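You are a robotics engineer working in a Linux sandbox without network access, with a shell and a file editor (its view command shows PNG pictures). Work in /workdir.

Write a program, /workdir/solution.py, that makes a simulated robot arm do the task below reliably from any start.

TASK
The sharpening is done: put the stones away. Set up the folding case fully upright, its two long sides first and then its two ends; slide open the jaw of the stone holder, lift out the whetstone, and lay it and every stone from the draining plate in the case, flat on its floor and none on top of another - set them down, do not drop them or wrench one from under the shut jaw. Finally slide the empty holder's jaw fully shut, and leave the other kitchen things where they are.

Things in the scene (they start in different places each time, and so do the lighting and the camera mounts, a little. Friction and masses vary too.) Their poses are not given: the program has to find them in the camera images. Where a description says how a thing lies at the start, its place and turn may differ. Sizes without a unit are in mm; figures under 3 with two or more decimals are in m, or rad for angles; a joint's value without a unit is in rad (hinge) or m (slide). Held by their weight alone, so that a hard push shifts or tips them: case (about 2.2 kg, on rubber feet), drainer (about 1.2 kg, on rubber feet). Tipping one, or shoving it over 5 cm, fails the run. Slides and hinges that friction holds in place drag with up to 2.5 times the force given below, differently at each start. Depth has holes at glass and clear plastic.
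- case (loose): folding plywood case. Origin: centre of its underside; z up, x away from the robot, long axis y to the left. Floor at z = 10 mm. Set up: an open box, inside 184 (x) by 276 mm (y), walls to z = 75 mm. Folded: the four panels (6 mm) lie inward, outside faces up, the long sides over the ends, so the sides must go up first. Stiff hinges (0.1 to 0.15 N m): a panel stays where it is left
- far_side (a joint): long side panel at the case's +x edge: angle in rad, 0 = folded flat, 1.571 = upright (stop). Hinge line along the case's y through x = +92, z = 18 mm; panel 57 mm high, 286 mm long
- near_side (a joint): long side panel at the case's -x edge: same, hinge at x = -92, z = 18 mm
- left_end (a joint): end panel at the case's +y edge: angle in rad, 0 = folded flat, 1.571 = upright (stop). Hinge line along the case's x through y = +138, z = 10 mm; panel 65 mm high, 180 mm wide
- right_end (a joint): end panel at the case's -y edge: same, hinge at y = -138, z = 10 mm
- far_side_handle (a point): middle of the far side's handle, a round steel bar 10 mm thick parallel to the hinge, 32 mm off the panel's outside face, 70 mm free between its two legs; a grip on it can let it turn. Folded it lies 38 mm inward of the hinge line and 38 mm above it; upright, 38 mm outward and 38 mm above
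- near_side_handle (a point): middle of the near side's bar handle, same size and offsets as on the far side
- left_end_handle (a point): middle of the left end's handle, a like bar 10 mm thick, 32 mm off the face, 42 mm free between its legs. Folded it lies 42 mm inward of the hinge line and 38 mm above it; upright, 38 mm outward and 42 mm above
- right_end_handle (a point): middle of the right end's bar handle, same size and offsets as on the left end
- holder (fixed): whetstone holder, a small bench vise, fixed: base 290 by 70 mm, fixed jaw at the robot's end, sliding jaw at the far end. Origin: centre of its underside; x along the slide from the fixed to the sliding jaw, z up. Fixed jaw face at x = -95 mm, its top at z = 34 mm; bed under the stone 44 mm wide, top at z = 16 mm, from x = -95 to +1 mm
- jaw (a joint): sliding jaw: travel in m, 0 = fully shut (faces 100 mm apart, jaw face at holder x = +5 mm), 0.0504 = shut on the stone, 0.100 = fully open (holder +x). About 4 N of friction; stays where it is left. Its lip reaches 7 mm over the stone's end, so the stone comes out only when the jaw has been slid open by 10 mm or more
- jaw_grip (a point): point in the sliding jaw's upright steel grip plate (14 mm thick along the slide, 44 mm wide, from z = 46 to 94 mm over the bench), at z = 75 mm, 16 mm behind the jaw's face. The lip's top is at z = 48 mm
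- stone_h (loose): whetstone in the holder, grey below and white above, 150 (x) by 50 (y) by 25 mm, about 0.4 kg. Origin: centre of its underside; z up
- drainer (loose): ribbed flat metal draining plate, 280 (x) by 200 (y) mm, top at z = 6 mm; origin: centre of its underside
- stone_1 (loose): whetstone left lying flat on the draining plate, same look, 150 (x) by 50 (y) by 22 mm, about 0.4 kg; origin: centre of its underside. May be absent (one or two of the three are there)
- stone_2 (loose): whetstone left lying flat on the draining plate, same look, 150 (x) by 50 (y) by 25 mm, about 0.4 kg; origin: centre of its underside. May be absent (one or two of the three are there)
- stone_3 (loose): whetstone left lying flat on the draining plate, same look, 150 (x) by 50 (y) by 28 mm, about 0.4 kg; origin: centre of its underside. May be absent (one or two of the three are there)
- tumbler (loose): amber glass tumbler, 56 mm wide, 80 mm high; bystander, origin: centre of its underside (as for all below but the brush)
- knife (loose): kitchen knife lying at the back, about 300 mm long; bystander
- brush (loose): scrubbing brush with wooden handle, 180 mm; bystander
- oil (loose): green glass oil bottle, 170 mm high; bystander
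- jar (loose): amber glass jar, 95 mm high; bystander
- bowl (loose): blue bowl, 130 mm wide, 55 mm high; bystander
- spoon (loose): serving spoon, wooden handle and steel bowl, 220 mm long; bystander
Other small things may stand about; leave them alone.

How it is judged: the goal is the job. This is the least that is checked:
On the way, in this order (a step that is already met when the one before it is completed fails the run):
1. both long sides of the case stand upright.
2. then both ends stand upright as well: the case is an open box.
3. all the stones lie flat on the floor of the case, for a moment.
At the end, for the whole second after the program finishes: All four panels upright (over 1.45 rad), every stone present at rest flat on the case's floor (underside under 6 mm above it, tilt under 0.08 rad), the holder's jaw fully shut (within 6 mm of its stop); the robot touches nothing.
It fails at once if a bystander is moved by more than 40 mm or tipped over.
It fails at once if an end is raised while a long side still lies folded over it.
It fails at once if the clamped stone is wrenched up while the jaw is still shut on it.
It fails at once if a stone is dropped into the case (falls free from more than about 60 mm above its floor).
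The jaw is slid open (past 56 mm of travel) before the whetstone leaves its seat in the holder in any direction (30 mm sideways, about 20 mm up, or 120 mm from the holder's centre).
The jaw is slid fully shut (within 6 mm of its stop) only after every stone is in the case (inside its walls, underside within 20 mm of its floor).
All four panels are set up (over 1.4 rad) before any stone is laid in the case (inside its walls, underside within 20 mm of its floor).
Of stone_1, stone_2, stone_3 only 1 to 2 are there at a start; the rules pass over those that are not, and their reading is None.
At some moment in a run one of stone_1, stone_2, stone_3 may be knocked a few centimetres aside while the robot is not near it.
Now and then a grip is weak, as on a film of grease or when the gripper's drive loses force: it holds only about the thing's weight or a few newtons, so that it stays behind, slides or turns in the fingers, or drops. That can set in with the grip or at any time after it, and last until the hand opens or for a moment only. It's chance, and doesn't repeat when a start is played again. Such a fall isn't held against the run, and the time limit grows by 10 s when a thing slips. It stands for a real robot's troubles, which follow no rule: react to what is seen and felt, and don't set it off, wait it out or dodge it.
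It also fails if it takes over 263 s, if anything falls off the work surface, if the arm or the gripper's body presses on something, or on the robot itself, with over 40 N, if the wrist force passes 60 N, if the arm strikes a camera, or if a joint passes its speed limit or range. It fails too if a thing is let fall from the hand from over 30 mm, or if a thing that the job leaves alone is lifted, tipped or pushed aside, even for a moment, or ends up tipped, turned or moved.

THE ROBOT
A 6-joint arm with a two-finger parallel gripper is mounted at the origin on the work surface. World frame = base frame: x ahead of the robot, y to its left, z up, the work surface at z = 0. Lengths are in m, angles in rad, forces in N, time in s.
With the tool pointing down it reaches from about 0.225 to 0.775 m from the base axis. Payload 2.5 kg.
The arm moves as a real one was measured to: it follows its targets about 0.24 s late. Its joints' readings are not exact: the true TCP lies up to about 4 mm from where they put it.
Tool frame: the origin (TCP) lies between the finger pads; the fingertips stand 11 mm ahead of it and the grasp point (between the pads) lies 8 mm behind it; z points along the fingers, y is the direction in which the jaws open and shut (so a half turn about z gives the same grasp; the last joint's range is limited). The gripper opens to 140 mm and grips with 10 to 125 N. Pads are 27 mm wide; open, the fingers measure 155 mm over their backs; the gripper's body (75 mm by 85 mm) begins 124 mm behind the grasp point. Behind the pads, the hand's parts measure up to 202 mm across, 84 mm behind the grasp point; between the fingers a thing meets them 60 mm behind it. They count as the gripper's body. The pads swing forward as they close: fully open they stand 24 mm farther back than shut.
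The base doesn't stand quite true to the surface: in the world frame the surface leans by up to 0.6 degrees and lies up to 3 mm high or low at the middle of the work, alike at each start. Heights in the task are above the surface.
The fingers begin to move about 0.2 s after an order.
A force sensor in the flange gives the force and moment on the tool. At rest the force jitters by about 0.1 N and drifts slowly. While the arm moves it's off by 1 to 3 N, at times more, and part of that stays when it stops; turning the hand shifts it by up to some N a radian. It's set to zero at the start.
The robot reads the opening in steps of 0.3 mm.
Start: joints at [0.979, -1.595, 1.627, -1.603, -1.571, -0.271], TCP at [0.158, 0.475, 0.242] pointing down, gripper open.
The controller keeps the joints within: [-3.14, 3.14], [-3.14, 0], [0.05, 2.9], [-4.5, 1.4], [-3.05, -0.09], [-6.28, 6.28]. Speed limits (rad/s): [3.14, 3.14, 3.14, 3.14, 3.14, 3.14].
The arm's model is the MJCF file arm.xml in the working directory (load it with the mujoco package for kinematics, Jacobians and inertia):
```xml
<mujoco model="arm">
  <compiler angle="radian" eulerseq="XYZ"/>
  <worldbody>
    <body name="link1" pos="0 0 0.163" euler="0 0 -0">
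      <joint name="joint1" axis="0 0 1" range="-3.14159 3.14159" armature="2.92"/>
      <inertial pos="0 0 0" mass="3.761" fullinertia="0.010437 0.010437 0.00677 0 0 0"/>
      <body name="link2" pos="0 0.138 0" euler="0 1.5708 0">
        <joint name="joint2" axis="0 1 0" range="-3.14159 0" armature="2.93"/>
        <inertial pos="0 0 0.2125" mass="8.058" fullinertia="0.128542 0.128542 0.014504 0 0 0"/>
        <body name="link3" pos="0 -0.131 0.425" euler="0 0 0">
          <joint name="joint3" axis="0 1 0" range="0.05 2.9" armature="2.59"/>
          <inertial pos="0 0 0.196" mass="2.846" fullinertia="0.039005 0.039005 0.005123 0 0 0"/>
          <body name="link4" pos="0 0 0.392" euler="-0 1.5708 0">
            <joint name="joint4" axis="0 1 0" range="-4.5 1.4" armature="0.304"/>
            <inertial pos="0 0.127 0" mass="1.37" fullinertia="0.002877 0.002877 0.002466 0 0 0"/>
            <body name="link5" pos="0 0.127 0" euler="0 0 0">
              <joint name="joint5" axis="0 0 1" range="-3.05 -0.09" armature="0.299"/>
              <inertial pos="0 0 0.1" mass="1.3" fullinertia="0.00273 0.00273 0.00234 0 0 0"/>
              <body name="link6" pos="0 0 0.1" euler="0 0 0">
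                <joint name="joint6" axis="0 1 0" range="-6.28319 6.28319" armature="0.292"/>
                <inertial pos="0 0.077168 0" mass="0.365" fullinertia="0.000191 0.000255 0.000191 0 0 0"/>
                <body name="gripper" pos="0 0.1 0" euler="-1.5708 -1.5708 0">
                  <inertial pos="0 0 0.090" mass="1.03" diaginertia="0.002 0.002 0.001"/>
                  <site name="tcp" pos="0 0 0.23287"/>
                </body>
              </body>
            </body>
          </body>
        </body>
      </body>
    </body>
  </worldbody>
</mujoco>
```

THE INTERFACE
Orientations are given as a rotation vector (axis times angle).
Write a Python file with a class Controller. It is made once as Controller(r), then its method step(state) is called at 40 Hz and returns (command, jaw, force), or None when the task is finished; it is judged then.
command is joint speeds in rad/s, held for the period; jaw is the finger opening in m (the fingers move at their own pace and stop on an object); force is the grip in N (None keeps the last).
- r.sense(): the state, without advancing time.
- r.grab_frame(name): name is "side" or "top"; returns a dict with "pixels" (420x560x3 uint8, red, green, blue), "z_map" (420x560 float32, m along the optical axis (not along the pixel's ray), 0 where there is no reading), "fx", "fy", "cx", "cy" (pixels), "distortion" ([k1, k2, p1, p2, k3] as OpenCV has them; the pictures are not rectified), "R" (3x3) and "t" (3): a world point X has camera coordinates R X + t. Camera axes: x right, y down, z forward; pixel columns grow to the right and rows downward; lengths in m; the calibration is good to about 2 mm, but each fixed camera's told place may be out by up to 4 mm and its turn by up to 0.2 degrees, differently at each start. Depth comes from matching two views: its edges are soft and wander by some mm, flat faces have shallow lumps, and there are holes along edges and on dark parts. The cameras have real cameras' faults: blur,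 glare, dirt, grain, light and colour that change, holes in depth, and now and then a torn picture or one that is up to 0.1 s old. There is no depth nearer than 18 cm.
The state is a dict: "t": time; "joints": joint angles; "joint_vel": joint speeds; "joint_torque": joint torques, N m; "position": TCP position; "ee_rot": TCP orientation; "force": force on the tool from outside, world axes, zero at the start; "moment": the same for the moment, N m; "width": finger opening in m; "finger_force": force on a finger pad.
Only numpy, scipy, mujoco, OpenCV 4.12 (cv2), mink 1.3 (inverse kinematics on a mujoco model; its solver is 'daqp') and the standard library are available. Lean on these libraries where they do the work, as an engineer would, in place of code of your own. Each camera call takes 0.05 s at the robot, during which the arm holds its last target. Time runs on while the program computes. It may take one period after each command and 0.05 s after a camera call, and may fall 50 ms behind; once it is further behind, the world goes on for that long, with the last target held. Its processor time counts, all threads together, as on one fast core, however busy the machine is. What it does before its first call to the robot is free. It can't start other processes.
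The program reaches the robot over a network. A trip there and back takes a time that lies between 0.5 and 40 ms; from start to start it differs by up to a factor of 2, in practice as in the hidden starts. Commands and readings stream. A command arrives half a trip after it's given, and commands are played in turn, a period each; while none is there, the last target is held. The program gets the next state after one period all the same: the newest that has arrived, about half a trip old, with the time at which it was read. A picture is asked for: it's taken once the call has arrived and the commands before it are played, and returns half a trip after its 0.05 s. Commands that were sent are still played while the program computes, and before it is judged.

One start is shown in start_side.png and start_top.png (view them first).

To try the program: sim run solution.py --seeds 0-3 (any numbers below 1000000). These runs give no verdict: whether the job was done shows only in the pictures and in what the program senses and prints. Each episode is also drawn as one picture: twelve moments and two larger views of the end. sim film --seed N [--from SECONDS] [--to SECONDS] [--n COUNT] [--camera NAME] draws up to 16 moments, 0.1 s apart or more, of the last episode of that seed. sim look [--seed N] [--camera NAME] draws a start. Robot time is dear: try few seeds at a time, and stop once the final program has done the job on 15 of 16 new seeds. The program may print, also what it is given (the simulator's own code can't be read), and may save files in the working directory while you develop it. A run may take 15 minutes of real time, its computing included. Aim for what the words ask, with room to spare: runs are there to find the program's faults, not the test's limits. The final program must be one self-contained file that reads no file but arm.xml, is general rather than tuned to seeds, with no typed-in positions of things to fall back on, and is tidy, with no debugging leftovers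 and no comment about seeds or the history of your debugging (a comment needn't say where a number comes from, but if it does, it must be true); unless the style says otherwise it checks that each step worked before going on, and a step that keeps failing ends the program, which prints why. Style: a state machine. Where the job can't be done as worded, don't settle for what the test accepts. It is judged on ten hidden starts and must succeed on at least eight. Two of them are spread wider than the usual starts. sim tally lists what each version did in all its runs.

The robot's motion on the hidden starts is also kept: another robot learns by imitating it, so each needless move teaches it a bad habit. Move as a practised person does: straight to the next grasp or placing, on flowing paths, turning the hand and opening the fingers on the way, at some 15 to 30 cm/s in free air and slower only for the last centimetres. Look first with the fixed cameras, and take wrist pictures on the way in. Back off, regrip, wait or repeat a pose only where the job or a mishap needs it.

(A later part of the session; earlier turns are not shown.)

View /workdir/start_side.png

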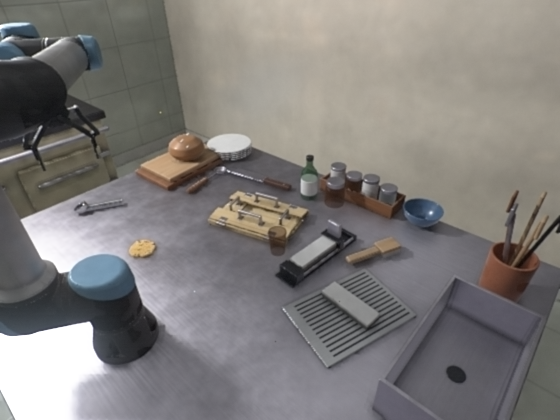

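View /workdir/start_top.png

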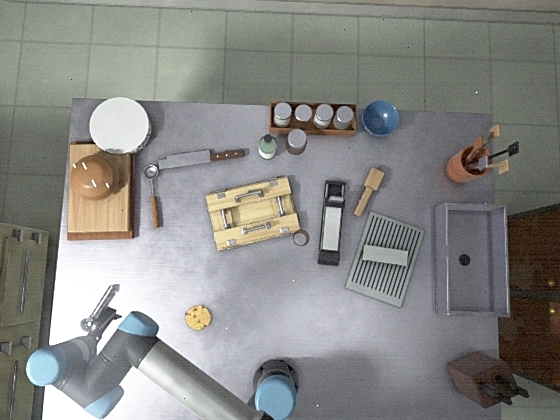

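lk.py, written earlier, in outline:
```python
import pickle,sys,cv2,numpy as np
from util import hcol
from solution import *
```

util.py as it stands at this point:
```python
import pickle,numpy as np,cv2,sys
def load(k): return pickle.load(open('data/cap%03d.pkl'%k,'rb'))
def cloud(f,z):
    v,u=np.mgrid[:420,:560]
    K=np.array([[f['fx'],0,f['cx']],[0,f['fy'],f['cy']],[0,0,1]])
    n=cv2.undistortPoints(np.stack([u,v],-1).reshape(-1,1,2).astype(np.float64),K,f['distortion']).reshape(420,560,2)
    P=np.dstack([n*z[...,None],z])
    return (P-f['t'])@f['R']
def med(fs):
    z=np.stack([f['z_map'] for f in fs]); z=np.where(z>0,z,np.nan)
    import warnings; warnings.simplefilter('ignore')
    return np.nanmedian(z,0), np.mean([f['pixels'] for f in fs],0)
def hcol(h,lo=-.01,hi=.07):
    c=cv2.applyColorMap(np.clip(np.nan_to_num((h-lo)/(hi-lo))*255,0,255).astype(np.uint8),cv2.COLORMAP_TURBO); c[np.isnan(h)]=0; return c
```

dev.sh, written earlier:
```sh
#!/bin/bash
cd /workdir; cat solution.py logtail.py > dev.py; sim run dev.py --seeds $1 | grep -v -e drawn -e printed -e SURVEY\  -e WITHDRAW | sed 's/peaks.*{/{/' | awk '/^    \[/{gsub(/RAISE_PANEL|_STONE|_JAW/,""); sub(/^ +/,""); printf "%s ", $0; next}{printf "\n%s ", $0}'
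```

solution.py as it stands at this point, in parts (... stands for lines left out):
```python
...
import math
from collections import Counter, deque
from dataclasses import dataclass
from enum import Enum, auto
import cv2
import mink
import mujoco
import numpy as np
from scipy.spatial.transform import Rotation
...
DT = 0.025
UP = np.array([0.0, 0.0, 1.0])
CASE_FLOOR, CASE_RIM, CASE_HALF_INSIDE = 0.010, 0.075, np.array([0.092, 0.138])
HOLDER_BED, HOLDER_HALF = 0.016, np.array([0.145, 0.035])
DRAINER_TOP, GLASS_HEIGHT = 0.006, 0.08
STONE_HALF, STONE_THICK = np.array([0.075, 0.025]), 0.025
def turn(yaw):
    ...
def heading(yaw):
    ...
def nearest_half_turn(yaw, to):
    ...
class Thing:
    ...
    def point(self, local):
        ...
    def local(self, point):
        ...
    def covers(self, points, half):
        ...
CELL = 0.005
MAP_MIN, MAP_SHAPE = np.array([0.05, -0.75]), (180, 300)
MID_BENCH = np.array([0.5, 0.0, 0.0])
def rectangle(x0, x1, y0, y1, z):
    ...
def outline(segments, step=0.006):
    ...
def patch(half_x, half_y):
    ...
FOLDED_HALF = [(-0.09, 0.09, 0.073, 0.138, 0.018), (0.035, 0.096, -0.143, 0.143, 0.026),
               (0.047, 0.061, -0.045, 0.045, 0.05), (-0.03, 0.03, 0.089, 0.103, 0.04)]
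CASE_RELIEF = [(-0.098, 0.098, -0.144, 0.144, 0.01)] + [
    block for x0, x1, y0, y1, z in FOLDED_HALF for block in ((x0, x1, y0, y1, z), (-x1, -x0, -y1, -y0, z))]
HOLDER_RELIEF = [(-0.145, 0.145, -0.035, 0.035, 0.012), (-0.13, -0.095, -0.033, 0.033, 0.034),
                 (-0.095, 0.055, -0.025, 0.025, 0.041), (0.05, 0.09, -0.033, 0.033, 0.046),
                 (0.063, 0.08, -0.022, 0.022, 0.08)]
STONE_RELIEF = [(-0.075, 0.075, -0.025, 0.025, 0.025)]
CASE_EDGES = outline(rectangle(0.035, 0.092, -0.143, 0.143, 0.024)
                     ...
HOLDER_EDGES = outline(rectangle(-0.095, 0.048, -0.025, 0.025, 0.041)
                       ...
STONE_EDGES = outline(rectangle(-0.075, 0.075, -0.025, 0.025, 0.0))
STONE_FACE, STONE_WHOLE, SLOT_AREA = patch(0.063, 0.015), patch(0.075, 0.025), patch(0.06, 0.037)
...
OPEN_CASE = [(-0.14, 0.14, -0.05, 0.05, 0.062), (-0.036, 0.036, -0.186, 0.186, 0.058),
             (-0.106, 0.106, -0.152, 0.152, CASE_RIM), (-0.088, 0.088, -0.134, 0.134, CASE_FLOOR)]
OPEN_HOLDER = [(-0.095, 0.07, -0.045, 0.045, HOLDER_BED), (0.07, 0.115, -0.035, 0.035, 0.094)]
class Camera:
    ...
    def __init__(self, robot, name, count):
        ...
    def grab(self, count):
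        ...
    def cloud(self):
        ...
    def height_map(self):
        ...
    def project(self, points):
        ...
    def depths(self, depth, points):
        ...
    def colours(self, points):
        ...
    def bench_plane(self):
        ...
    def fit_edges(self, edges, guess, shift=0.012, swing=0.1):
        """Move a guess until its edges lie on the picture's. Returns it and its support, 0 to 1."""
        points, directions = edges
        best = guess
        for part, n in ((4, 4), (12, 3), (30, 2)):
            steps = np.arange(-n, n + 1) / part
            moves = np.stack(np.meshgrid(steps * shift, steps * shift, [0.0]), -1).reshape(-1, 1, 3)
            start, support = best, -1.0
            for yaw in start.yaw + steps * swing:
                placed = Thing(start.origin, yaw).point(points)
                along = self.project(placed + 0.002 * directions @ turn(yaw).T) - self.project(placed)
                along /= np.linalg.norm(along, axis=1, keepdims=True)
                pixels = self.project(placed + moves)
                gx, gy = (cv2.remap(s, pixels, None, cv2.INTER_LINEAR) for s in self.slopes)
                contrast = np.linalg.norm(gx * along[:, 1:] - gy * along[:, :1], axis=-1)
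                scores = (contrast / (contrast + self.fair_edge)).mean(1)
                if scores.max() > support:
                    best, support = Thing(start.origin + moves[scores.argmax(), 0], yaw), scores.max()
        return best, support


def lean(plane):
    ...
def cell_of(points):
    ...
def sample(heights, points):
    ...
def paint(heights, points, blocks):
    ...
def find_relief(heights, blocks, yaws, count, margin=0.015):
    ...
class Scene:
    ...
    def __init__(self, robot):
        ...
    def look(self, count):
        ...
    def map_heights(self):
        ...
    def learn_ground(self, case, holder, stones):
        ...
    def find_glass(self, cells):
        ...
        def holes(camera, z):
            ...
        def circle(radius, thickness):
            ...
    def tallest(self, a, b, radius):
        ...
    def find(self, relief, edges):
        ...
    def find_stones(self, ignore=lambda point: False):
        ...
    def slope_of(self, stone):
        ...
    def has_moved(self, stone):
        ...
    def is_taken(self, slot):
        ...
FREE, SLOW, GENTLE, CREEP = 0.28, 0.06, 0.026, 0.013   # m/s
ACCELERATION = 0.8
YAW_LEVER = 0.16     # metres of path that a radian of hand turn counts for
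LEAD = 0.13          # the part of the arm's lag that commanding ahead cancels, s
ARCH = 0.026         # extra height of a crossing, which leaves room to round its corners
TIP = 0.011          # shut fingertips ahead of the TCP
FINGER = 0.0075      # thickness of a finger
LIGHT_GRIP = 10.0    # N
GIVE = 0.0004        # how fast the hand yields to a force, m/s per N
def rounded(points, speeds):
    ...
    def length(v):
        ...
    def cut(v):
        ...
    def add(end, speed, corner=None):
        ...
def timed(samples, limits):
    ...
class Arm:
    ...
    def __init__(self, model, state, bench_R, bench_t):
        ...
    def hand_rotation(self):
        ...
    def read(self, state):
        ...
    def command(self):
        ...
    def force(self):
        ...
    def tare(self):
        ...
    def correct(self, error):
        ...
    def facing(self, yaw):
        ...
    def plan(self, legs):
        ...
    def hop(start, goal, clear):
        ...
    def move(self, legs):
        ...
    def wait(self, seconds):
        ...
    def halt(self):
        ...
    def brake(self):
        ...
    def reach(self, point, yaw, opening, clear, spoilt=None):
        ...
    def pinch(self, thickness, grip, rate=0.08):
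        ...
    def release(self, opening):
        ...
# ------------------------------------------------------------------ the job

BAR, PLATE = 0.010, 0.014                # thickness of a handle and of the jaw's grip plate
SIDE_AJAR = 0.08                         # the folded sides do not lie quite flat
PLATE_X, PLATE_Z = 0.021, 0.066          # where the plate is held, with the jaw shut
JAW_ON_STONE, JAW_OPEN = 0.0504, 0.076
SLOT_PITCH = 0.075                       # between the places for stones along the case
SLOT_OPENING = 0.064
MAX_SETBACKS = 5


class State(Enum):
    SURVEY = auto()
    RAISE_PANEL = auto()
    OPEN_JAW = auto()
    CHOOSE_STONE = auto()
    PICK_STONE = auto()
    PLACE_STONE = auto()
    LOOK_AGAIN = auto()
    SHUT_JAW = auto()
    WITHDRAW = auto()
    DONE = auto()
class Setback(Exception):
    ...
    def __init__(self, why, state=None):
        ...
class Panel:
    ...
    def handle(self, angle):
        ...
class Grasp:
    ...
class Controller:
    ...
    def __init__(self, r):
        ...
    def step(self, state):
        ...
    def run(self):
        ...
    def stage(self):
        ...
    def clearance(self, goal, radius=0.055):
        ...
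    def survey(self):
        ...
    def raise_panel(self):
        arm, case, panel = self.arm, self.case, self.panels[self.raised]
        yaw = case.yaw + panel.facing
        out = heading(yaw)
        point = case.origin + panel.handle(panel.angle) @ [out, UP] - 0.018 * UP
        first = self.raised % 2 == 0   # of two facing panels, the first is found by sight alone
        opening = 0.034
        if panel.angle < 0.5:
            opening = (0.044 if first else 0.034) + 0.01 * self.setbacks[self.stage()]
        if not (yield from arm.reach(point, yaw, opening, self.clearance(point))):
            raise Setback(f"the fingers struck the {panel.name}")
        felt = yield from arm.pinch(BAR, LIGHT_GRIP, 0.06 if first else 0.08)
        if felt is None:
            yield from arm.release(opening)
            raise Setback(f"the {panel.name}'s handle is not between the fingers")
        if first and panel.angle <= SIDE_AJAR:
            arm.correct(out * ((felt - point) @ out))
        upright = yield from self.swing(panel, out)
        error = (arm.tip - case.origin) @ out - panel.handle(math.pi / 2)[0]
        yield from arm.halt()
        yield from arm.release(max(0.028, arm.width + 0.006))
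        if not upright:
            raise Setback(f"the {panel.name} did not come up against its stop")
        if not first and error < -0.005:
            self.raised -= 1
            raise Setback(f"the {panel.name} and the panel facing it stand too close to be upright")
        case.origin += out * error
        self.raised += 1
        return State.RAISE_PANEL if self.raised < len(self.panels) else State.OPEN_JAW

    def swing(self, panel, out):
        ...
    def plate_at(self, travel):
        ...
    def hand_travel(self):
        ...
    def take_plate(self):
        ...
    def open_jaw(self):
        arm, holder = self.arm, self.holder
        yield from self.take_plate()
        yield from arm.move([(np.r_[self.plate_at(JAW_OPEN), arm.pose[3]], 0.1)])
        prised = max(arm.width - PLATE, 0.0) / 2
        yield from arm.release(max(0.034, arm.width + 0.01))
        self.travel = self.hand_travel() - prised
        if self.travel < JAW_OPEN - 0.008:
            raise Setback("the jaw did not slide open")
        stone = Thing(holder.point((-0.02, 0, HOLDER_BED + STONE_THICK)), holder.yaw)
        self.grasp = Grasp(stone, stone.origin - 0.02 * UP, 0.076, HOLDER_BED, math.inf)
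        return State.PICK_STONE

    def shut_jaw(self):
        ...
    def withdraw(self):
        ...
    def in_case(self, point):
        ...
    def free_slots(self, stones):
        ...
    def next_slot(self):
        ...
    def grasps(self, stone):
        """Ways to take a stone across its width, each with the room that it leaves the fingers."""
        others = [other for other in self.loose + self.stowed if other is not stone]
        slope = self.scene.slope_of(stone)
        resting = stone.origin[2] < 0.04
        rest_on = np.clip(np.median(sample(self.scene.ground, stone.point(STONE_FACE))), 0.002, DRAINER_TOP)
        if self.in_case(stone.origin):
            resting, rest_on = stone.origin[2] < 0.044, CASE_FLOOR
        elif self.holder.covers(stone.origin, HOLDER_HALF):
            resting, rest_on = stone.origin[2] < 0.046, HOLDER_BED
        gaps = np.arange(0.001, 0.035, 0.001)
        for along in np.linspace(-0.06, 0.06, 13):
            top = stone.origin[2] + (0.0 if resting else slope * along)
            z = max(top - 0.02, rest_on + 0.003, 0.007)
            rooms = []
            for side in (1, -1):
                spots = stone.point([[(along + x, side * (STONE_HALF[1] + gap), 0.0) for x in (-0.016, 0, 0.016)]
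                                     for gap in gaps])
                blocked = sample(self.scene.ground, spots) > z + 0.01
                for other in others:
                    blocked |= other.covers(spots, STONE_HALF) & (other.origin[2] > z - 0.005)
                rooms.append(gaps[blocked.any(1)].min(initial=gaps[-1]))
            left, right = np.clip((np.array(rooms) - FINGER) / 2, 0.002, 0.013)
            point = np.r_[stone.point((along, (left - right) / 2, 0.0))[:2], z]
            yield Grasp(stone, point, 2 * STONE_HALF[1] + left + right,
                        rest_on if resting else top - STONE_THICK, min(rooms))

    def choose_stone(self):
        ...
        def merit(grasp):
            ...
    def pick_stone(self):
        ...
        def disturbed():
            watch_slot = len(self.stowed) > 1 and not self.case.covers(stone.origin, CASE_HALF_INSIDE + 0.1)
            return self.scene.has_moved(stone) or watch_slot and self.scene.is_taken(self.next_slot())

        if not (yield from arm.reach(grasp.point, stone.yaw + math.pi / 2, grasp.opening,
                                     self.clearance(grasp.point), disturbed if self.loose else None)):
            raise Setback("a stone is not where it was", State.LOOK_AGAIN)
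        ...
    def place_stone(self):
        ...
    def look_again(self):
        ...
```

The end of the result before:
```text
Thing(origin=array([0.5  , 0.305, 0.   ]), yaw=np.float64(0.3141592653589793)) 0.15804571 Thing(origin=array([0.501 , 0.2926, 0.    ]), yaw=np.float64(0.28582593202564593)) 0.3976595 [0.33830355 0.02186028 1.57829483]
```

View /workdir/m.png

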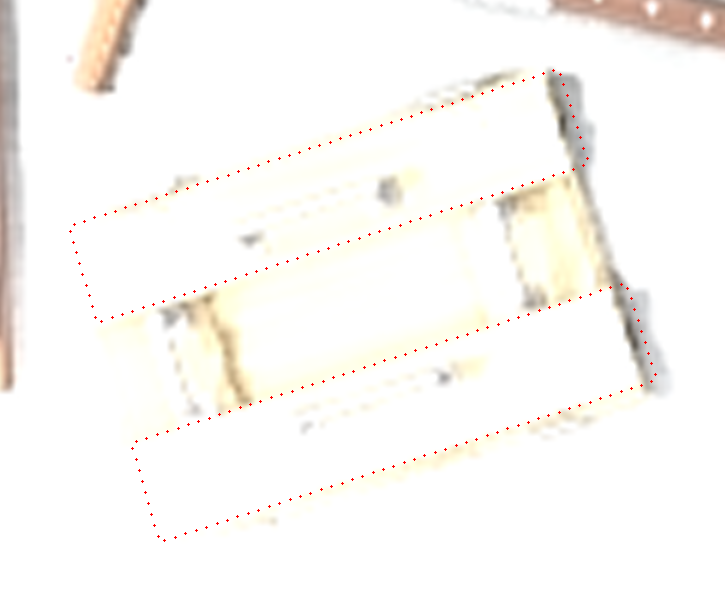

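```bash
cd /workdir && cat > cs2.py <<'E'
from lk import *
from util import load
import glob,os
np.set_printoptions(precision=1,suppress=True,linewidth=190,sign='+',floatmode='fixed')
class R:
    def __init__(s,k): s.f=load(k); s.i=0
    def grab_frame(s,n): s.i+=1; return s.f[n][s.i%6]
S=[(str(k),Scene(R(k))) for k in range(24)]+[(n[6:-4],scene(n[6:-4])) for n in sorted(glob.glob('looks/0*_1.pkl'))]
for n,sc in S:
    H=np.clip(sc.heights,-.01,.1); o=[]
    for rel,ed in((CASE_RELIEF,CASE_EDGES),(HOLDER_RELIEF,HOLDER_EDGES)):
        (g,mf),=find_relief(H,rel,np.radians(np.arange(-90,90,6)),1); f,s=sc.top.fit_edges(ed,g)
        o.append('%s %+.1f s%.2f'%((f.origin-g.origin)[:2]*1000,np.degrees(f.yaw-g.yaw),s))
    print(n,'sat %.2f fe %.3f'%((sc.top.image.min(-1)>245).mean(),sc.top.fair_edge),' | '.join(o))
E
python cs2.py
```

```text
0 sat 0.03 fe 0.097 [+0.0 -4.0] +0.2 s0.57 | [-3.6 +0.6] -0.8 s0.74
1 sat 0.00 fe 0.111 [-2.0 +1.0] +0.7 s0.71 | [-0.6 +2.0] +2.7 s0.77
2 sat 0.02 fe 0.099 [+0.0 -0.4] -1.1 s0.71 | [+0.6 +0.0] +0.6 s0.78
3 sat 0.00 fe 0.128 [-1.4 -1.6] +2.0 s0.64 | [-3.6 -1.4] +2.9 s0.72
4 sat 0.02 fe 0.106 [-2.0 -2.4] -2.6 s0.67 | [-1.0 +3.6] +2.7 s0.73
5 sat 0.01 fe 0.106 [-1.0 -0.6] +1.7 s0.68 | [-0.4 +2.0] +2.2 s0.78
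6 sat 0.01 fe 0.121 [-3.0 -3.6] +0.5 s0.66 | [-2.4 -0.6] +4.3 s0.75
7 sat 0.03 fe 0.118 [+1.4 -2.4] -1.9 s0.65 | [-0.4 -3.0] +3.6 s0.74
8 sat 0.08 fe 0.099 [+0.0 -5.0] +0.5 s0.53 | [+0.4 -2.0] -1.4 s0.74
9 sat 0.00 fe 0.130 [-3.4 -3.6] +0.5 s0.56 | [-7.0 -3.0] -1.7 s0.74
10 sat 0.04 fe 0.111 [-6.0 -2.0] -2.9 s0.62 | [-6.0 -6.0] -2.1 s0.74
11 sat 0.04 fe 0.115 [+1.4 -6.0] -2.6 s0.66 | [-1.4 +3.4] +2.6 s0.76
12 sat 0.01 fe 0.108 [+0.6 -4.6] -1.0 s0.64 | [-2.0 -0.6] +0.2 s0.73
13 sat 0.13 fe 0.062 [-0.6 -2.4] +1.4 s0.52 | [-2.6 -2.0] +1.7 s0.73
14 sat 0.01 fe 0.116 [-2.0 -2.0] +1.7 s0.64 | [+3.6 +0.4] +3.5 s0.74
15 sat 0.04 fe 0.122 [-0.6 +2.2] +1.4 s0.59 | [-2.2 -2.4] -1.6 s0.75
16 sat 0.03 fe 0.109 [-3.0 -4.0] +0.0 s0.70 | [+1.0 -3.6] -1.9 s0.80
17 sat 0.04 fe 0.108 [-1.6 -4.4] +1.9 s0.62 | [+0.4 -2.0] +4.8 s0.73
18 sat 0.07 fe 0.106 [-7.0 -2.6] +2.2 s0.56 | [-4.2 -5.4] +0.8 s0.73
19 sat 0.01 fe 0.107 [-0.6 -1.0] +2.3 s0.62 | [-4.6 +0.6] +0.5 s0.75
20 sat 0.02 fe 0.120 [-2.4 -3.2] +2.9 s0.58 | [-1.4 -4.6] -0.5 s0.73
21 sat 0.02 fe 0.122 [+1.4 -1.0] +2.2 s0.63 | [-2.4 +7.0] +1.7 s0.72
22 sat 0.01 fe 0.103 [-1.8 -1.6] -1.4 s0.58 | [+0.4 -1.4] +4.6 s0.66
23 sat 0.03 fe 0.103 [-0.4 -3.0] +2.4 s0.62 | [-5.4 +0.4] +3.3 s0.76
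001_1 sat 0.03 fe 0.097 [+0.0 -4.0] +0.2 s0.57 | [-4.4 +6.0] -0.5 s0.74
002_1 sat 0.02 fe 0.106 [+2.0 -1.4] -2.6 s0.67 | [-1.6 -0.4] +2.7 s0.73
003_1 sat 0.00 fe 0.112 [-2.6 +0.4] +0.7 s0.71 | [-1.0 +2.0] -2.8 s0.76
004_1 sat 0.00 fe 0.128 [-0.4 -2.0] +2.2 s0.64 | [-2.6 -1.6] +2.9 s0.72
005_1 sat 0.02 fe 0.099 [+0.0 -1.0] -1.1 s0.71 | [-0.6 +0.0] +0.7 s0.78
006_1 sat 0.01 fe 0.106 [-1.0 -0.6] +1.7 s0.68 | [-0.2 +1.6] +2.3 s0.78
007_1 sat 0.01 fe 0.121 [+1.6 -3.6] +0.5 s0.66 | [-3.2 -0.4] +4.3 s0.75
008_1 sat 0.03 fe 0.118 [+0.6 -2.2] -1.9 s0.65 | [-1.0 -3.0] +3.6 s0.74
009_1 sat 0.04 fe 0.111 [-4.6 -2.0] +3.1 s0.62 | [-5.2 -5.4] -2.0 s0.74
010_1 sat 0.00 fe 0.130 [-3.4 -3.6] +0.5 s0.56 | [-7.0 -3.0] -1.7 s0.74
011_1 sat 0.08 fe 0.098 [-1.4 -5.6] +0.5 s0.53 | [-0.4 -2.6] -1.4 s0.74
012_1 sat 0.12 fe 0.063 [+0.6 -2.2] +1.4 s0.51 | [-1.4 -2.0] +1.7 s0.74
013_1 sat 0.01 fe 0.109 [+0.6 -4.6] -1.0 s0.64 | [-2.0 -0.6] +0.2 s0.73
014_1 sat 0.01 fe 0.117 [-1.6 -2.4] +1.7 s0.64 | [+3.0 +4.6] +3.2 s0.74
015_1 sat 0.04 fe 0.122 [-0.6 +1.6] +1.4 s0.59 | [-2.0 -2.6] -1.5 s0.75
016_1 sat 0.04 fe 0.115 [+1.6 -6.0] -2.7 s0.66 | [-1.4 +3.4] +2.6 s0.76
017_1 sat 0.03 fe 0.109 [-2.4 -4.0] +0.0 s0.69 | [+2.0 -3.4] -1.9 s0.80
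018_1 sat 0.04 fe 0.108 [-1.0 -5.0] +1.9 s0.63 | [+0.0 -5.0] +3.2 s0.73
019_1 sat 0.07 fe 0.106 [-1.4 -2.6] +2.4 s0.56 | [-3.6 -5.0] +0.8 s0.73
020_1 sat 0.01 fe 0.107 [+0.0 -1.6] +2.1 s0.62 | [-4.0 +0.4] +0.5 s0.75
021_1 sat 0.04 fe 0.108 [-1.0 -5.0] +1.9 s0.63 | [+0.0 -5.0] +3.2 s0.73
022_1 sat 0.01 fe 0.107 [+0.0 -1.6] +2.1 s0.62 | [-4.0 +0.4] +0.5 s0.75
023_1 sat 0.01 fe 0.119 [-2.0 -2.0] +3.1 s0.58 | [+0.4 -4.0] -0.5 s0.73
024_1 sat 0.02 fe 0.068 [+1.0 -4.4] +3.3 s0.66 | [-3.0 -5.0] +2.4 s0.80
025_1 sat 0.03 fe 0.118 [-2.6 +1.6] -1.2 s0.63 | [+0.0 +0.0] +1.1 s0.71
026_1 sat 0.16 fe 0.070 [ +1.0 -12.4] -1.6 s0.40 | [-0.8 +0.4] +1.9 s0.78
027_1 sat 0.15 fe 0.091 [-3.0 -6.4] -0.3 s0.54 | [-2.6 -3.0] -0.7 s0.72
028_1 sat 0.03 fe 0.099 [+0.0 -0.6] +1.1 s0.66 | [-2.4 +1.4] -2.6 s0.76
```

```bash
cd /workdir && cp solution.py keep.py && python - <<'E'
s=open('solution.py').read()
s=s.replace('''                scores = (contrast / (contrast + self.fair_edge)).mean(1)
                if scores.max() > support:
                    best, support = Thing(start.origin + moves[scores.argmax(), 0], yaw), scores.max()
''','''                scores = (contrast / (contrast + self.fair_edge)).mean(1)
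                # Where glare has wiped out the true edges, a shadow must not draw the fit far from the guess.
                scores -= 0.1 * (((start.origin + moves[:, 0] - guess.origin) / shift) ** 2).sum(1)
                if scores.max() > support:
                    best, support = Thing(start.origin + moves[scores.argmax(), 0], yaw), scores.max()
''')
open('solution.py','w').write(s)
E
python off.py > off_new.txt; python cs2.py > b.txt; cp solution.py new.py; cp keep.py solution.py; python cs2.py > a.txt; python off.py > off_old.txt; cp new.py solution.py; paste <(cut -d' ' -f1,6- a.txt) <(cut -d' ' -f6- b.txt); paste -d'\n' off_old.txt off_new.txt | cut -c1-170
```

```text
0 [+0.0 -4.0] +0.2 s0.57 | [-3.6 +0.6] -0.8 s0.74	[+0.0 -3.0] +0.2 s0.56 | [-2.4 +0.4] -0.9 s0.73
1 [-2.0 +1.0] +0.7 s0.71 | [-0.6 +2.0] +2.7 s0.77	[-1.6 +0.6] +0.7 s0.71 | [-0.4 +1.6] +2.9 s0.76
2 [+0.0 -0.4] -1.1 s0.71 | [+0.6 +0.0] +0.6 s0.78	[+0.0 -0.4] -1.1 s0.71 | [+0.4 +0.0] +0.7 s0.78
3 [-1.4 -1.6] +2.0 s0.64 | [-3.6 -1.4] +2.9 s0.72	[-1.0 -1.4] +2.2 s0.64 | [-1.0 -1.4] +2.9 s0.72
4 [-2.0 -2.4] -2.6 s0.67 | [-1.0 +3.6] +2.7 s0.73	[-2.0 -2.0] -2.6 s0.67 | [-0.8 +3.4] +2.6 s0.72
5 [-1.0 -0.6] +1.7 s0.68 | [-0.4 +2.0] +2.2 s0.78	[-1.0 -0.6] +1.7 s0.68 | [+0.0 +1.6] +2.2 s0.78
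6 [-3.0 -3.6] +0.5 s0.66 | [-2.4 -0.6] +4.3 s0.75	[-3.0 -2.6] +0.5 s0.64 | [-1.8 -0.6] +4.1 s0.75
7 [+1.4 -2.4] -1.9 s0.65 | [-0.4 -3.0] +3.6 s0.74	[+1.4 -1.6] -1.9 s0.65 | [+0.0 -3.0] +3.6 s0.74
8 [+0.0 -5.0] +0.5 s0.53 | [+0.4 -2.0] -1.4 s0.74	[-0.4 -3.6] +0.5 s0.52 | [+0.4 -2.0] -1.4 s0.74
9 [-3.4 -3.6] +0.5 s0.56 | [-7.0 -3.0] -1.7 s0.74	[-3.0 -2.6] +0.3 s0.55 | [-4.0 -3.0] -1.7 s0.72
10 [-6.0 -2.0] -2.9 s0.62 | [-6.0 -6.0] -2.1 s0.74	[-5.4 -2.0] -2.9 s0.60 | [-5.0 -5.6] -2.1 s0.69
11 [+1.4 -6.0] -2.6 s0.66 | [-1.4 +3.4] +2.6 s0.76	[+1.4 -4.4] -2.7 s0.64 | [-1.0 +3.0] +2.6 s0.75
12 [+0.6 -4.6] -1.0 s0.64 | [-2.0 -0.6] +0.2 s0.73	[+0.6 -3.6] -1.0 s0.62 | [-1.8 -0.6] +0.2 s0.73
13 [-0.6 -2.4] +1.4 s0.52 | [-2.6 -2.0] +1.7 s0.73	[-0.6 -1.4] +1.4 s0.52 | [-2.0 -2.0] +1.7 s0.72
14 [-2.0 -2.0] +1.7 s0.64 | [+3.6 +0.4] +3.5 s0.74	[-2.0 -1.6] +1.7 s0.64 | [+1.2 +0.4] +3.3 s0.73
15 [-0.6 +2.2] +1.4 s0.59 | [-2.2 -2.4] -1.6 s0.75	[-0.4 +1.4] +1.4 s0.59 | [-1.6 -2.4] -1.6 s0.75
16 [-3.0 -4.0] +0.0 s0.70 | [+1.0 -3.6] -1.9 s0.80	[-3.0 -3.0] +0.0 s0.68 | [+0.6 -3.4] -1.9 s0.79
17 [-1.6 -4.4] +1.9 s0.62 | [+0.4 -2.0] +4.8 s0.73	[-2.0 -2.4] +1.9 s0.61 | [-0.2 +1.4] +4.0 s0.73
18 [-7.0 -2.6] +2.2 s0.56 | [-4.2 -5.4] +0.8 s0.73	[-6.0 -2.4] +2.2 s0.53 | [-2.6 -5.0] +0.7 s0.70
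19 [-0.6 -1.0] +2.3 s0.62 | [-4.6 +0.6] +0.5 s0.75	[-0.6 -1.0] +2.3 s0.62 | [-3.4 +0.4] +0.7 s0.74
20 [-2.4 -3.2] +2.9 s0.58 | [-1.4 -4.6] -0.5 s0.73	[-2.4 -2.2] +2.9 s0.57 | [-0.4 -4.4] -0.5 s0.72
21 [+1.4 -1.0] +2.2 s0.63 | [-2.4 +7.0] +1.7 s0.72	[+1.4 -0.6] +2.2 s0.63 | [-1.0 +6.0] +1.6 s0.69
22 [-1.8 -1.6] -1.4 s0.58 | [+0.4 -1.4] +4.6 s0.66	[-1.4 -1.6] -1.4 s0.57 | [+0.4 -1.4] +4.6 s0.66
23 [-0.4 -3.0] +2.4 s0.62 | [-5.4 +0.4] +3.3 s0.76	[-0.4 -2.0] +2.4 s0.62 | [-3.0 +0.0] +3.5 s0.74
001_1 [+0.0 -4.0] +0.2 s0.57 | [-4.4 +6.0] -0.5 s0.74	[+0.0 -3.4] +0.2 s0.56 | [-3.0 +0.4] -0.8 s0.73
002_1 [+2.0 -1.4] -2.6 s0.67 | [-1.6 -0.4] +2.7 s0.73	[+2.0 -1.0] -2.6 s0.67 | [-1.6 -0.4] +2.7 s0.73
003_1 [-2.6 +0.4] +0.7 s0.71 | [-1.0 +2.0] -2.8 s0.76	[-2.4 +0.0] +0.7 s0.71 | [-1.0 +1.4] -3.3 s0.76
004_1 [-0.4 -2.0] +2.2 s0.64 | [-2.6 -1.6] +2.9 s0.72	[-0.4 -1.2] +2.0 s0.64 | [-0.4 -1.6] +2.9 s0.72
005_1 [+0.0 -1.0] -1.1 s0.71 | [-0.6 +0.0] +0.7 s0.78	[+0.0 -0.6] -1.1 s0.71 | [-0.2 -0.4] +0.7 s0.77
006_1 [-1.0 -0.6] +1.7 s0.68 | [-0.2 +1.6] +2.3 s0.78	[-1.0 -0.6] +1.7 s0.68 | [-0.4 +1.6] +2.2 s0.78
007_1 [+1.6 -3.6] +0.5 s0.66 | [-3.2 -0.4] +4.3 s0.75	[+1.4 -2.4] +0.5 s0.65 | [-1.8 -0.6] +4.3 s0.75
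008_1 [+0.6 -2.2] -1.9 s0.65 | [-1.0 -3.0] +3.6 s0.74	[+0.6 -1.6] -1.9 s0.65 | [-1.0 -3.0] +3.6 s0.74
009_1 [-4.6 -2.0] +3.1 s0.62 | [-5.2 -5.4] -2.0 s0.74	[-4.4 -1.6] +3.1 s0.61 | [-4.0 -5.4] -2.1 s0.70
010_1 [-3.4 -3.6] +0.5 s0.56 | [-7.0 -3.0] -1.7 s0.74	[-3.0 -2.6] +0.5 s0.55 | [-4.0 -3.4] -1.6 s0.71
011_1 [-1.4 -5.6] +0.5 s0.53 | [-0.4 -2.6] -1.4 s0.74	[-1.4 -4.2] +0.5 s0.51 | [-0.4 -2.6] -1.4 s0.74
012_1 [+0.6 -2.2] +1.4 s0.51 | [-1.4 -2.0] +1.7 s0.74	[+0.6 -1.0] +1.4 s0.51 | [-1.4 -1.6] +1.7 s0.73
013_1 [+0.6 -4.6] -1.0 s0.64 | [-2.0 -0.6] +0.2 s0.73	[+0.6 -3.6] -1.0 s0.62 | [-1.8 -0.6] +0.2 s0.73
014_1 [-1.6 -2.4] +1.7 s0.64 | [+3.0 +4.6] +3.2 s0.74	[-1.6 -2.0] +1.9 s0.64 | [+2.4 +3.0] +1.9 s0.71
015_1 [-0.6 +1.6] +1.4 s0.59 | [-2.0 -2.6] -1.5 s0.75	[-0.4 +1.4] +1.4 s0.59 | [-2.0 -2.4] -1.4 s0.74
016_1 [+1.6 -6.0] -2.7 s0.66 | [-1.4 +3.4] +2.6 s0.76	[+1.4 -4.4] -2.7 s0.64 | [-1.0 +3.0] +2.6 s0.75
017_1 [-2.4 -4.0] +0.0 s0.69 | [+2.0 -3.4] -1.9 s0.80	[-2.4 -3.0] +0.0 s0.68 | [+0.0 -3.0] -2.1 s0.79
018_1 [-1.0 -5.0] +1.9 s0.63 | [+0.0 -5.0] +3.2 s0.73	[-1.6 -2.8] +1.9 s0.62 | [+0.4 +0.6] +3.8 s0.73
019_1 [-1.4 -2.6] +2.4 s0.56 | [-3.6 -5.0] +0.8 s0.73	[-1.4 -2.0] +2.2 s0.56 | [-2.4 -5.0] +0.8 s0.71
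020_1 [+0.0 -1.6] +2.1 s0.62 | [-4.0 +0.4] +0.5 s0.75	[+0.0 -1.0] +2.2 s0.62 | [-3.0 +0.0] +0.7 s0.74
021_1 [-1.0 -5.0] +1.9 s0.63 | [+0.0 -5.0] +3.2 s0.73	[-1.6 -2.8] +1.9 s0.62 | [+0.4 +0.6] +3.8 s0.73
022_1 [+0.0 -1.6] +2.1 s0.62 | [-4.0 +0.4] +0.5 s0.75	[+0.0 -1.0] +2.2 s0.62 | [-3.0 +0.0] +0.7 s0.74
023_1 [-2.0 -2.0] +3.1 s0.58 | [+0.4 -4.0] -0.5 s0.73	[-2.0 -1.6] +3.1 s0.57 | [+0.0 -4.0] -0.5 s0.72
024_1 [+1.0 -4.4] +3.3 s0.66 | [-3.0 -5.0] +2.4 s0.80	[+0.6 -2.6] +3.3 s0.65 | [-1.4 -5.0] +2.2 s0.78
025_1 [-2.6 +1.6] -1.2 s0.63 | [+0.0 +0.0] +1.1 s0.71	[-2.4 +0.8] -1.2 s0.62 | [+0.0 +0.0] +1.1 s0.71
026_1 [ +1.0 -12.4] -1.6 s0.40 | [-0.8 +0.4] +1.9 s0.78	[-1.6 -2.4] -1.7 s0.39 | [-0.8 +0.4] +1.9 s0.78
027_1 [-3.0 -6.4] -0.3 s0.54 | [-2.6 -3.0] -0.7 s0.72	[-3.0 -5.0] -0.3 s0.51 | [-2.0 -3.0] -0.7 s0.71
028_1 [+0.0 -0.6] +1.1 s0.66 | [-2.4 +1.4] -2.6 s0.76	[+0.0 -0.6] +1.1 s0.66 | [-1.4 +1.4] -2.4 s0.75
0 0.097 [0.65 m0.18 s0.74 t0.02 z34]
0 0.097 [0.65 m0.18 s0.74 t0.02 z34]
1 0.111 [0.71 m0.21 s0.81 t0.05 z27] [0.25 m0.47 s0.48 t0.05 z70]
1 0.111 [0.69 m0.21 s0.80 t0.05 z27]
2 0.099 [0.69 m0.20 s0.79 t0.10 z26] [0.27 m0.33 s0.56 t0.22 z23]
2 0.099 [0.68 m0.20 s0.78 t0.10 z26] [0.26 m0.33 s0.55 t0.22 z23]
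3 0.128 [0.68 m0.15 s0.76 t0.03 z30] [0.70 m0.19 s0.80 t0.03 z33]
3 0.128 [0.67 m0.15 s0.74 t0.03 z30] [0.68 m0.19 s0.78 t0.03 z33]
4 0.106 [0.73 m0.14 s0.80 t0.03 z26] [0.72 m0.17 s0.80 t0.02 z29] [0.38 m0.45 s0.60 t0.08 z78] [0.29 m0.50 s0.54 t0.08 z80]
4 0.106 [0.72 m0.14 s0.79 t0.03 z26] [0.71 m0.17 s0.80 t0.02 z29]
5 0.106 [0.64 m0.15 s0.71 t0.03 z30] [0.68 m0.21 s0.79 t0.03 z34]
5 0.106 [0.62 m0.15 s0.69 t0.03 z30] [0.67 m0.21 s0.77 t0.03 z34]
6 0.121 [0.72 m0.14 s0.79 t0.04 z28] [0.67 m0.22 s0.78 t0.04 z29] [0.28 m0.35 s0.49 t0.13 z66]
6 0.121 [0.72 m0.14 s0.78 t0.04 z28] [0.66 m0.22 s0.77 t0.04 z29]
7 0.118 [0.69 m0.17 s0.78 t0.06 z27] [0.27 m0.54 s0.54 t0.04 z60]
7 0.118 [0.68 m0.17 s0.77 t0.06 z27]
8 0.099 [0.69 m0.13 s0.75 t0.00 z33]
8 0.099 [0.68 m0.13 s0.74 t0.00 z33]
9 0.130 [0.71 m0.13 s0.77 t0.01 z30]
9 0.130 [0.69 m0.13 s0.75 t0.01 z30]
10 0.111 [0.71 m0.18 s0.80 t0.02 z27] [0.64 m0.27 s0.78 t0.02 z32]
10 0.111 [0.63 m0.18 s0.73 t0.02 z27] [0.62 m0.27 s0.76 t0.02 z32]
11 0.115 [0.67 m0.19 s0.76 t0.01 z29]
11 0.115 [0.66 m0.19 s0.75 t0.01 z29]
12 0.108 [0.70 m0.15 s0.77 t0.01 z29]
12 0.108 [0.70 m0.15 s0.77 t0.01 z29]
13 0.062 [0.69 m0.16 s0.77 t0.00 z26]
13 0.062 [0.66 m0.16 s0.74 t0.00 z26]
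14 0.116 [0.75 m0.13 s0.81 t0.03 z28]
14 0.116 [0.74 m0.13 s0.81 t0.03 z28]
15 0.122 [0.67 m0.19 s0.77 t0.03 z28]
15 0.122 [0.65 m0.19 s0.75 t0.03 z28]
16 0.109 [0.72 m0.19 s0.81 t0.08 z30] [0.33 m0.46 s0.56 t0.06 z70] [0.36 m0.50 s0.61 t0.06 z66]
16 0.109 [0.72 m0.19 s0.81 t0.08 z30]
17 0.108 [0.68 m0.17 s0.76 t0.02 z34] [0.27 m0.53 s0.53 t0.04 z83]
17 0.108 [0.68 m0.17 s0.76 t0.02 z34] [0.27 m0.53 s0.53 t0.04 z83]
18 0.106 [0.61 m0.24 s0.73 t0.00 z27] [0.28 m0.38 s0.50 t0.13 z66] [0.25 m0.52 s0.55 t0.13 z62]
18 0.106 [0.61 m0.24 s0.73 t0.00 z27]
19 0.107 [0.71 m0.17 s0.79 t0.03 z29]
19 0.107 [0.70 m0.17 s0.79 t0.03 z29]
20 0.120 [0.65 m0.17 s0.77 t0.13 z27]
20 0.120 [0.65 m0.17 s0.76 t0.13 z27]
21 0.122 [0.71 m0.17 s0.80 t0.07 z32]
21 0.122 [0.71 m0.17 s0.80 t0.07 z32]
22 0.103 [0.67 m0.19 s0.76 t0.02 z28] [0.67 m0.21 s0.78 t0.03 z31] [0.25 m0.47 s0.49 t0.04 z48]
22 0.103 [0.66 m0.19 s0.75 t0.02 z28] [0.62 m0.21 s0.73 t0.03 z31]
23 0.103 [0.71 m0.17 s0.80 t0.04 z26]
23 0.103 [0.71 m0.17 s0.79 t0.04 z26]
002_2 0.104 [0.77 m0.07 s0.81 t0.03 z25] [0.70 m0.19 s0.79 t0.03 z28]
002_2 0.104 [0.76 m0.07 s0.79 t0.03 z25] [0.68 m0.19 s0.78 t0.03 z28]
002_3 0.107 [0.74 m0.12 s0.80 t0.03 z25]
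002_3 0.107 [0.72 m0.12 s0.78 t0.03 z25]
004_2 0.133 [0.68 m0.08 s0.72 t0.03 z30] [0.72 m0.14 s0.79 t0.03 z33]
004_2 0.133 [0.66 m0.08 s0.71 t0.03 z30] [0.72 m0.14 s0.79 t0.03 z33]
004_3 0.138 [0.71 m0.16 s0.79 t0.03 z35]
004_3 0.138 [0.71 m0.16 s0.78 t0.03 z35]
007_2 0.125 [0.72 m0.11 s0.78 t0.04 z29] [0.72 m0.12 s0.78 t0.05 z26]
007_2 0.125 [0.72 m0.11 s0.77 t0.04 z29] [0.72 m0.12 s0.78 t0.05 z26]
007_3 0.119 [0.72 m0.12 s0.78 t0.04 z29] [0.73 m0.28 s0.87 t0.05 z32] [0.57 m0.34 s0.74 t0.04 z21]
007_3 0.119 [0.72 m0.12 s0.78 t0.04 z29] [0.66 m0.28 s0.80 t0.05 z32] [0.56 m0.34 s0.73 t0.04 z21]
008_3 0.120 [0.71 m0.24 s0.83 t0.05 z21] [0.59 m0.28 s0.73 t0.04 z33]
008_3 0.120 [0.71 m0.24 s0.83 t0.05 z21] [0.52 m0.28 s0.66 t0.04 z33]
009_2 0.111 [0.75 m0.11 s0.81 t0.02 z26] [0.69 m0.17 s0.78 t0.02 z32] [0.67 m0.32 s0.83 t0.01 z33]
009_2 0.111 [0.74 m0.11 s0.79 t0.03 z26] [0.68 m0.17 s0.77 t0.02 z32] [0.65 m0.32 s0.81 t0.01 z33]
009_3 0.117 [0.74 m0.12 s0.80 t0.02 z26] [0.71 m0.17 s0.80 t0.01 z30] [0.66 m0.31 s0.82 t0.01 z33]
009_3 0.117 [0.72 m0.12 s0.78 t0.02 z26] [0.71 m0.17 s0.80 t0.01 z30] [0.65 m0.31 s0.80 t0.01 z33]
009_5 0.118 [0.72 m0.17 s0.81 t0.02 z20] [0.68 m0.27 s0.81 t0.01 z33] [0.62 m0.29 s0.76 t0.01 z38]
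009_5 0.118 [0.69 m0.17 s0.78 t0.02 z20] [0.67 m0.27 s0.80 t0.01 z33] [0.56 m0.29 s0.71 t0.01 z38]
010_2 0.127 [0.72 m0.07 s0.76 t0.01 z30] [0.63 m0.25 s0.76 t0.02 z96]
010_2 0.127 [0.70 m0.07 s0.74 t0.01 z30] [0.62 m0.25 s0.74 t0.02 z96]
011_2 0.097 [0.72 m0.04 s0.74 t0.00 z33] [0.59 m0.24 s0.70 t0.00 z32]
011_2 0.097 [0.71 m0.04 s0.73 t0.00 z33] [0.52 m0.24 s0.64 t0.00 z32]
011_3 0.100 [0.54 m0.31 s0.70 t0.00 z33] [0.35 m0.55 s0.62 t0.05 z39]
011_3 0.100 [0.48 m0.31 s0.63 t0.00 z33] [0.26 m0.55 s0.54 t0.04 z39]
012_1 0.063 [0.73 m0.14 s0.80 t0.01 z26]
012_1 0.063 [0.71 m0.14 s0.78 t0.01 z26]
012_2 0.059 [0.71 m0.10 s0.76 t0.00 z27] [0.53 m0.30 s0.68 t0.00 z33]
012_2 0.059 [0.68 m0.10 s0.73 t0.00 z27] [0.50 m0.30 s0.65 t0.00 z33]
012_3 0.061 [0.50 m0.30 s0.65 t0.00 z54]
012_3 0.061 [0.48 m0.30 s0.63 t0.00 z54]
```

```bash
cd /workdir && cp keep.py solution.py && python - <<'E'
s=open('solution.py').read()
def rep(a,b):
    global s
    assert s.count(a)==1,a
    s=s.replace(a,b)
rep('''            start, support = best, -1.0
''','''            start, top_score = best, -math.inf
            # Where glare has wiped out the true edges, a shadow must not draw the fit far from the guess.
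            straying = 0.07 * (((start.origin + moves[:, 0] - guess.origin) / shift) ** 2).sum(1)
''')
rep('''                scores = (contrast / (contrast + self.fair_edge)).mean(1)
                if scores.max() > support:
                    best, support = Thing(start.origin + moves[scores.argmax(), 0], yaw), scores.max()
''','''                supports = (contrast / (contrast + self.fair_edge)).mean(1)
                k = np.argmax(supports - straying)
                if supports[k] - straying[k] > top_score:
                    top_score, support = supports[k] - straying[k], supports[k]
                    best = Thing(start.origin + moves[k, 0], yaw)
''')
rep('''            arm.correct(out * ((felt - point) @ out))
''','''            # So much of the miss may be the cameras' and the arm's, and then holds for every other thing.
            arm.correct(out * np.clip((felt - point) @ out, -0.004, 0.004))
''')
rep('''(np.array(rooms) - FINGER) / 2, 0.002, 0.013)''','''(np.array(rooms) - FINGER) / 2, 0.002, leeway)''')
rep('''        gaps = np.arange(0.001, 0.035, 0.001)
''','''        leeway = STONE_LEEWAY + 0.004 * self.setbacks[(State.PICK_STONE, *self.stage()[1:])]
        gaps = np.arange(0.001, FINGER + 2 * leeway, 0.001)
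''')
rep('''SLOT_OPENING = 0.064
''','''SLOT_OPENING = 0.064
STONE_LEEWAY = 0.016                     # between each open finger and a stone to be taken
''')
rep('''        self.grasp = Grasp(stone, stone.origin - 0.02 * UP, 0.076, HOLDER_BED, math.inf)''',
'''        self.grasp = Grasp(stone, stone.origin - 0.02 * UP, 2 * (STONE_HALF[1] + STONE_LEEWAY), HOLDER_BED, math.inf)''')
rep('''raise Setback("a stone is not where it was", State.LOOK_AGAIN)''','''raise Setback("a stone has moved or the fingers struck it", State.LOOK_AGAIN)''')
open('solution.py','w').write(s)
E
python cs2.py | tail -4; python off.py | tail -8; awk 'length>120' solution.py; ./dev.sh 3007
```

```text
025_1 sat 0.03 fe 0.118 [-2.4 +0.8] -1.2 s0.63 | [+0.0 +0.0] +1.1 s0.71
026_1 sat 0.16 fe 0.070 [-1.6 -2.8] -1.7 s0.40 | [-0.8 +0.4] +1.9 s0.78
027_1 sat 0.15 fe 0.091 [-3.0 -5.0] -0.3 s0.54 | [-2.0 -3.0] -0.7 s0.72
028_1 sat 0.03 fe 0.099 [+0.0 -0.6] +1.1 s0.66 | [-1.8 +1.4] -2.6 s0.76
009_3 0.117 [0.73 m0.12 s0.80 t0.02 z26] [0.71 m0.17 s0.80 t0.01 z30] [0.66 m0.31 s0.81 t0.01 z33]
009_5 0.118 [0.72 m0.17 s0.80 t0.02 z20] [0.68 m0.27 s0.81 t0.01 z33] [0.61 m0.29 s0.75 t0.01 z38]
010_2 0.127 [0.72 m0.07 s0.75 t0.01 z30] [0.63 m0.25 s0.75 t0.02 z96]
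011_2 0.097 [0.72 m0.04 s0.74 t0.00 z33] [0.58 m0.24 s0.69 t0.00 z32]
011_3 0.100 [0.53 m0.31 s0.69 t0.00 z33] [0.35 m0.55 s0.62 t0.04 z39]
012_1 0.063 [0.73 m0.14 s0.80 t0.01 z26]
012_2 0.059 [0.71 m0.10 s0.76 t0.00 z27] [0.53 m0.30 s0.68 t0.00 z33]
012_3 0.061 [0.50 m0.30 s0.65 t0.00 z54]

seed 3007: ran (48.61 s, 1.05 s of it while the program computed) 
  {'wrist_N': 22.54, 'joint_speed': 0.53} 
    log 29 [6.8]   [11.4]   [16.8]   [21.8]   [25.3] OPEN  [28.3] PICK  [32.0] PLACE  [32.1] CHOOSE  [36.8] PICK  [41.7] PLACE  [46.5] SHUT  
    Done: the case is up, 2 stones lie in it and the jaw is shut. 
1 run
```

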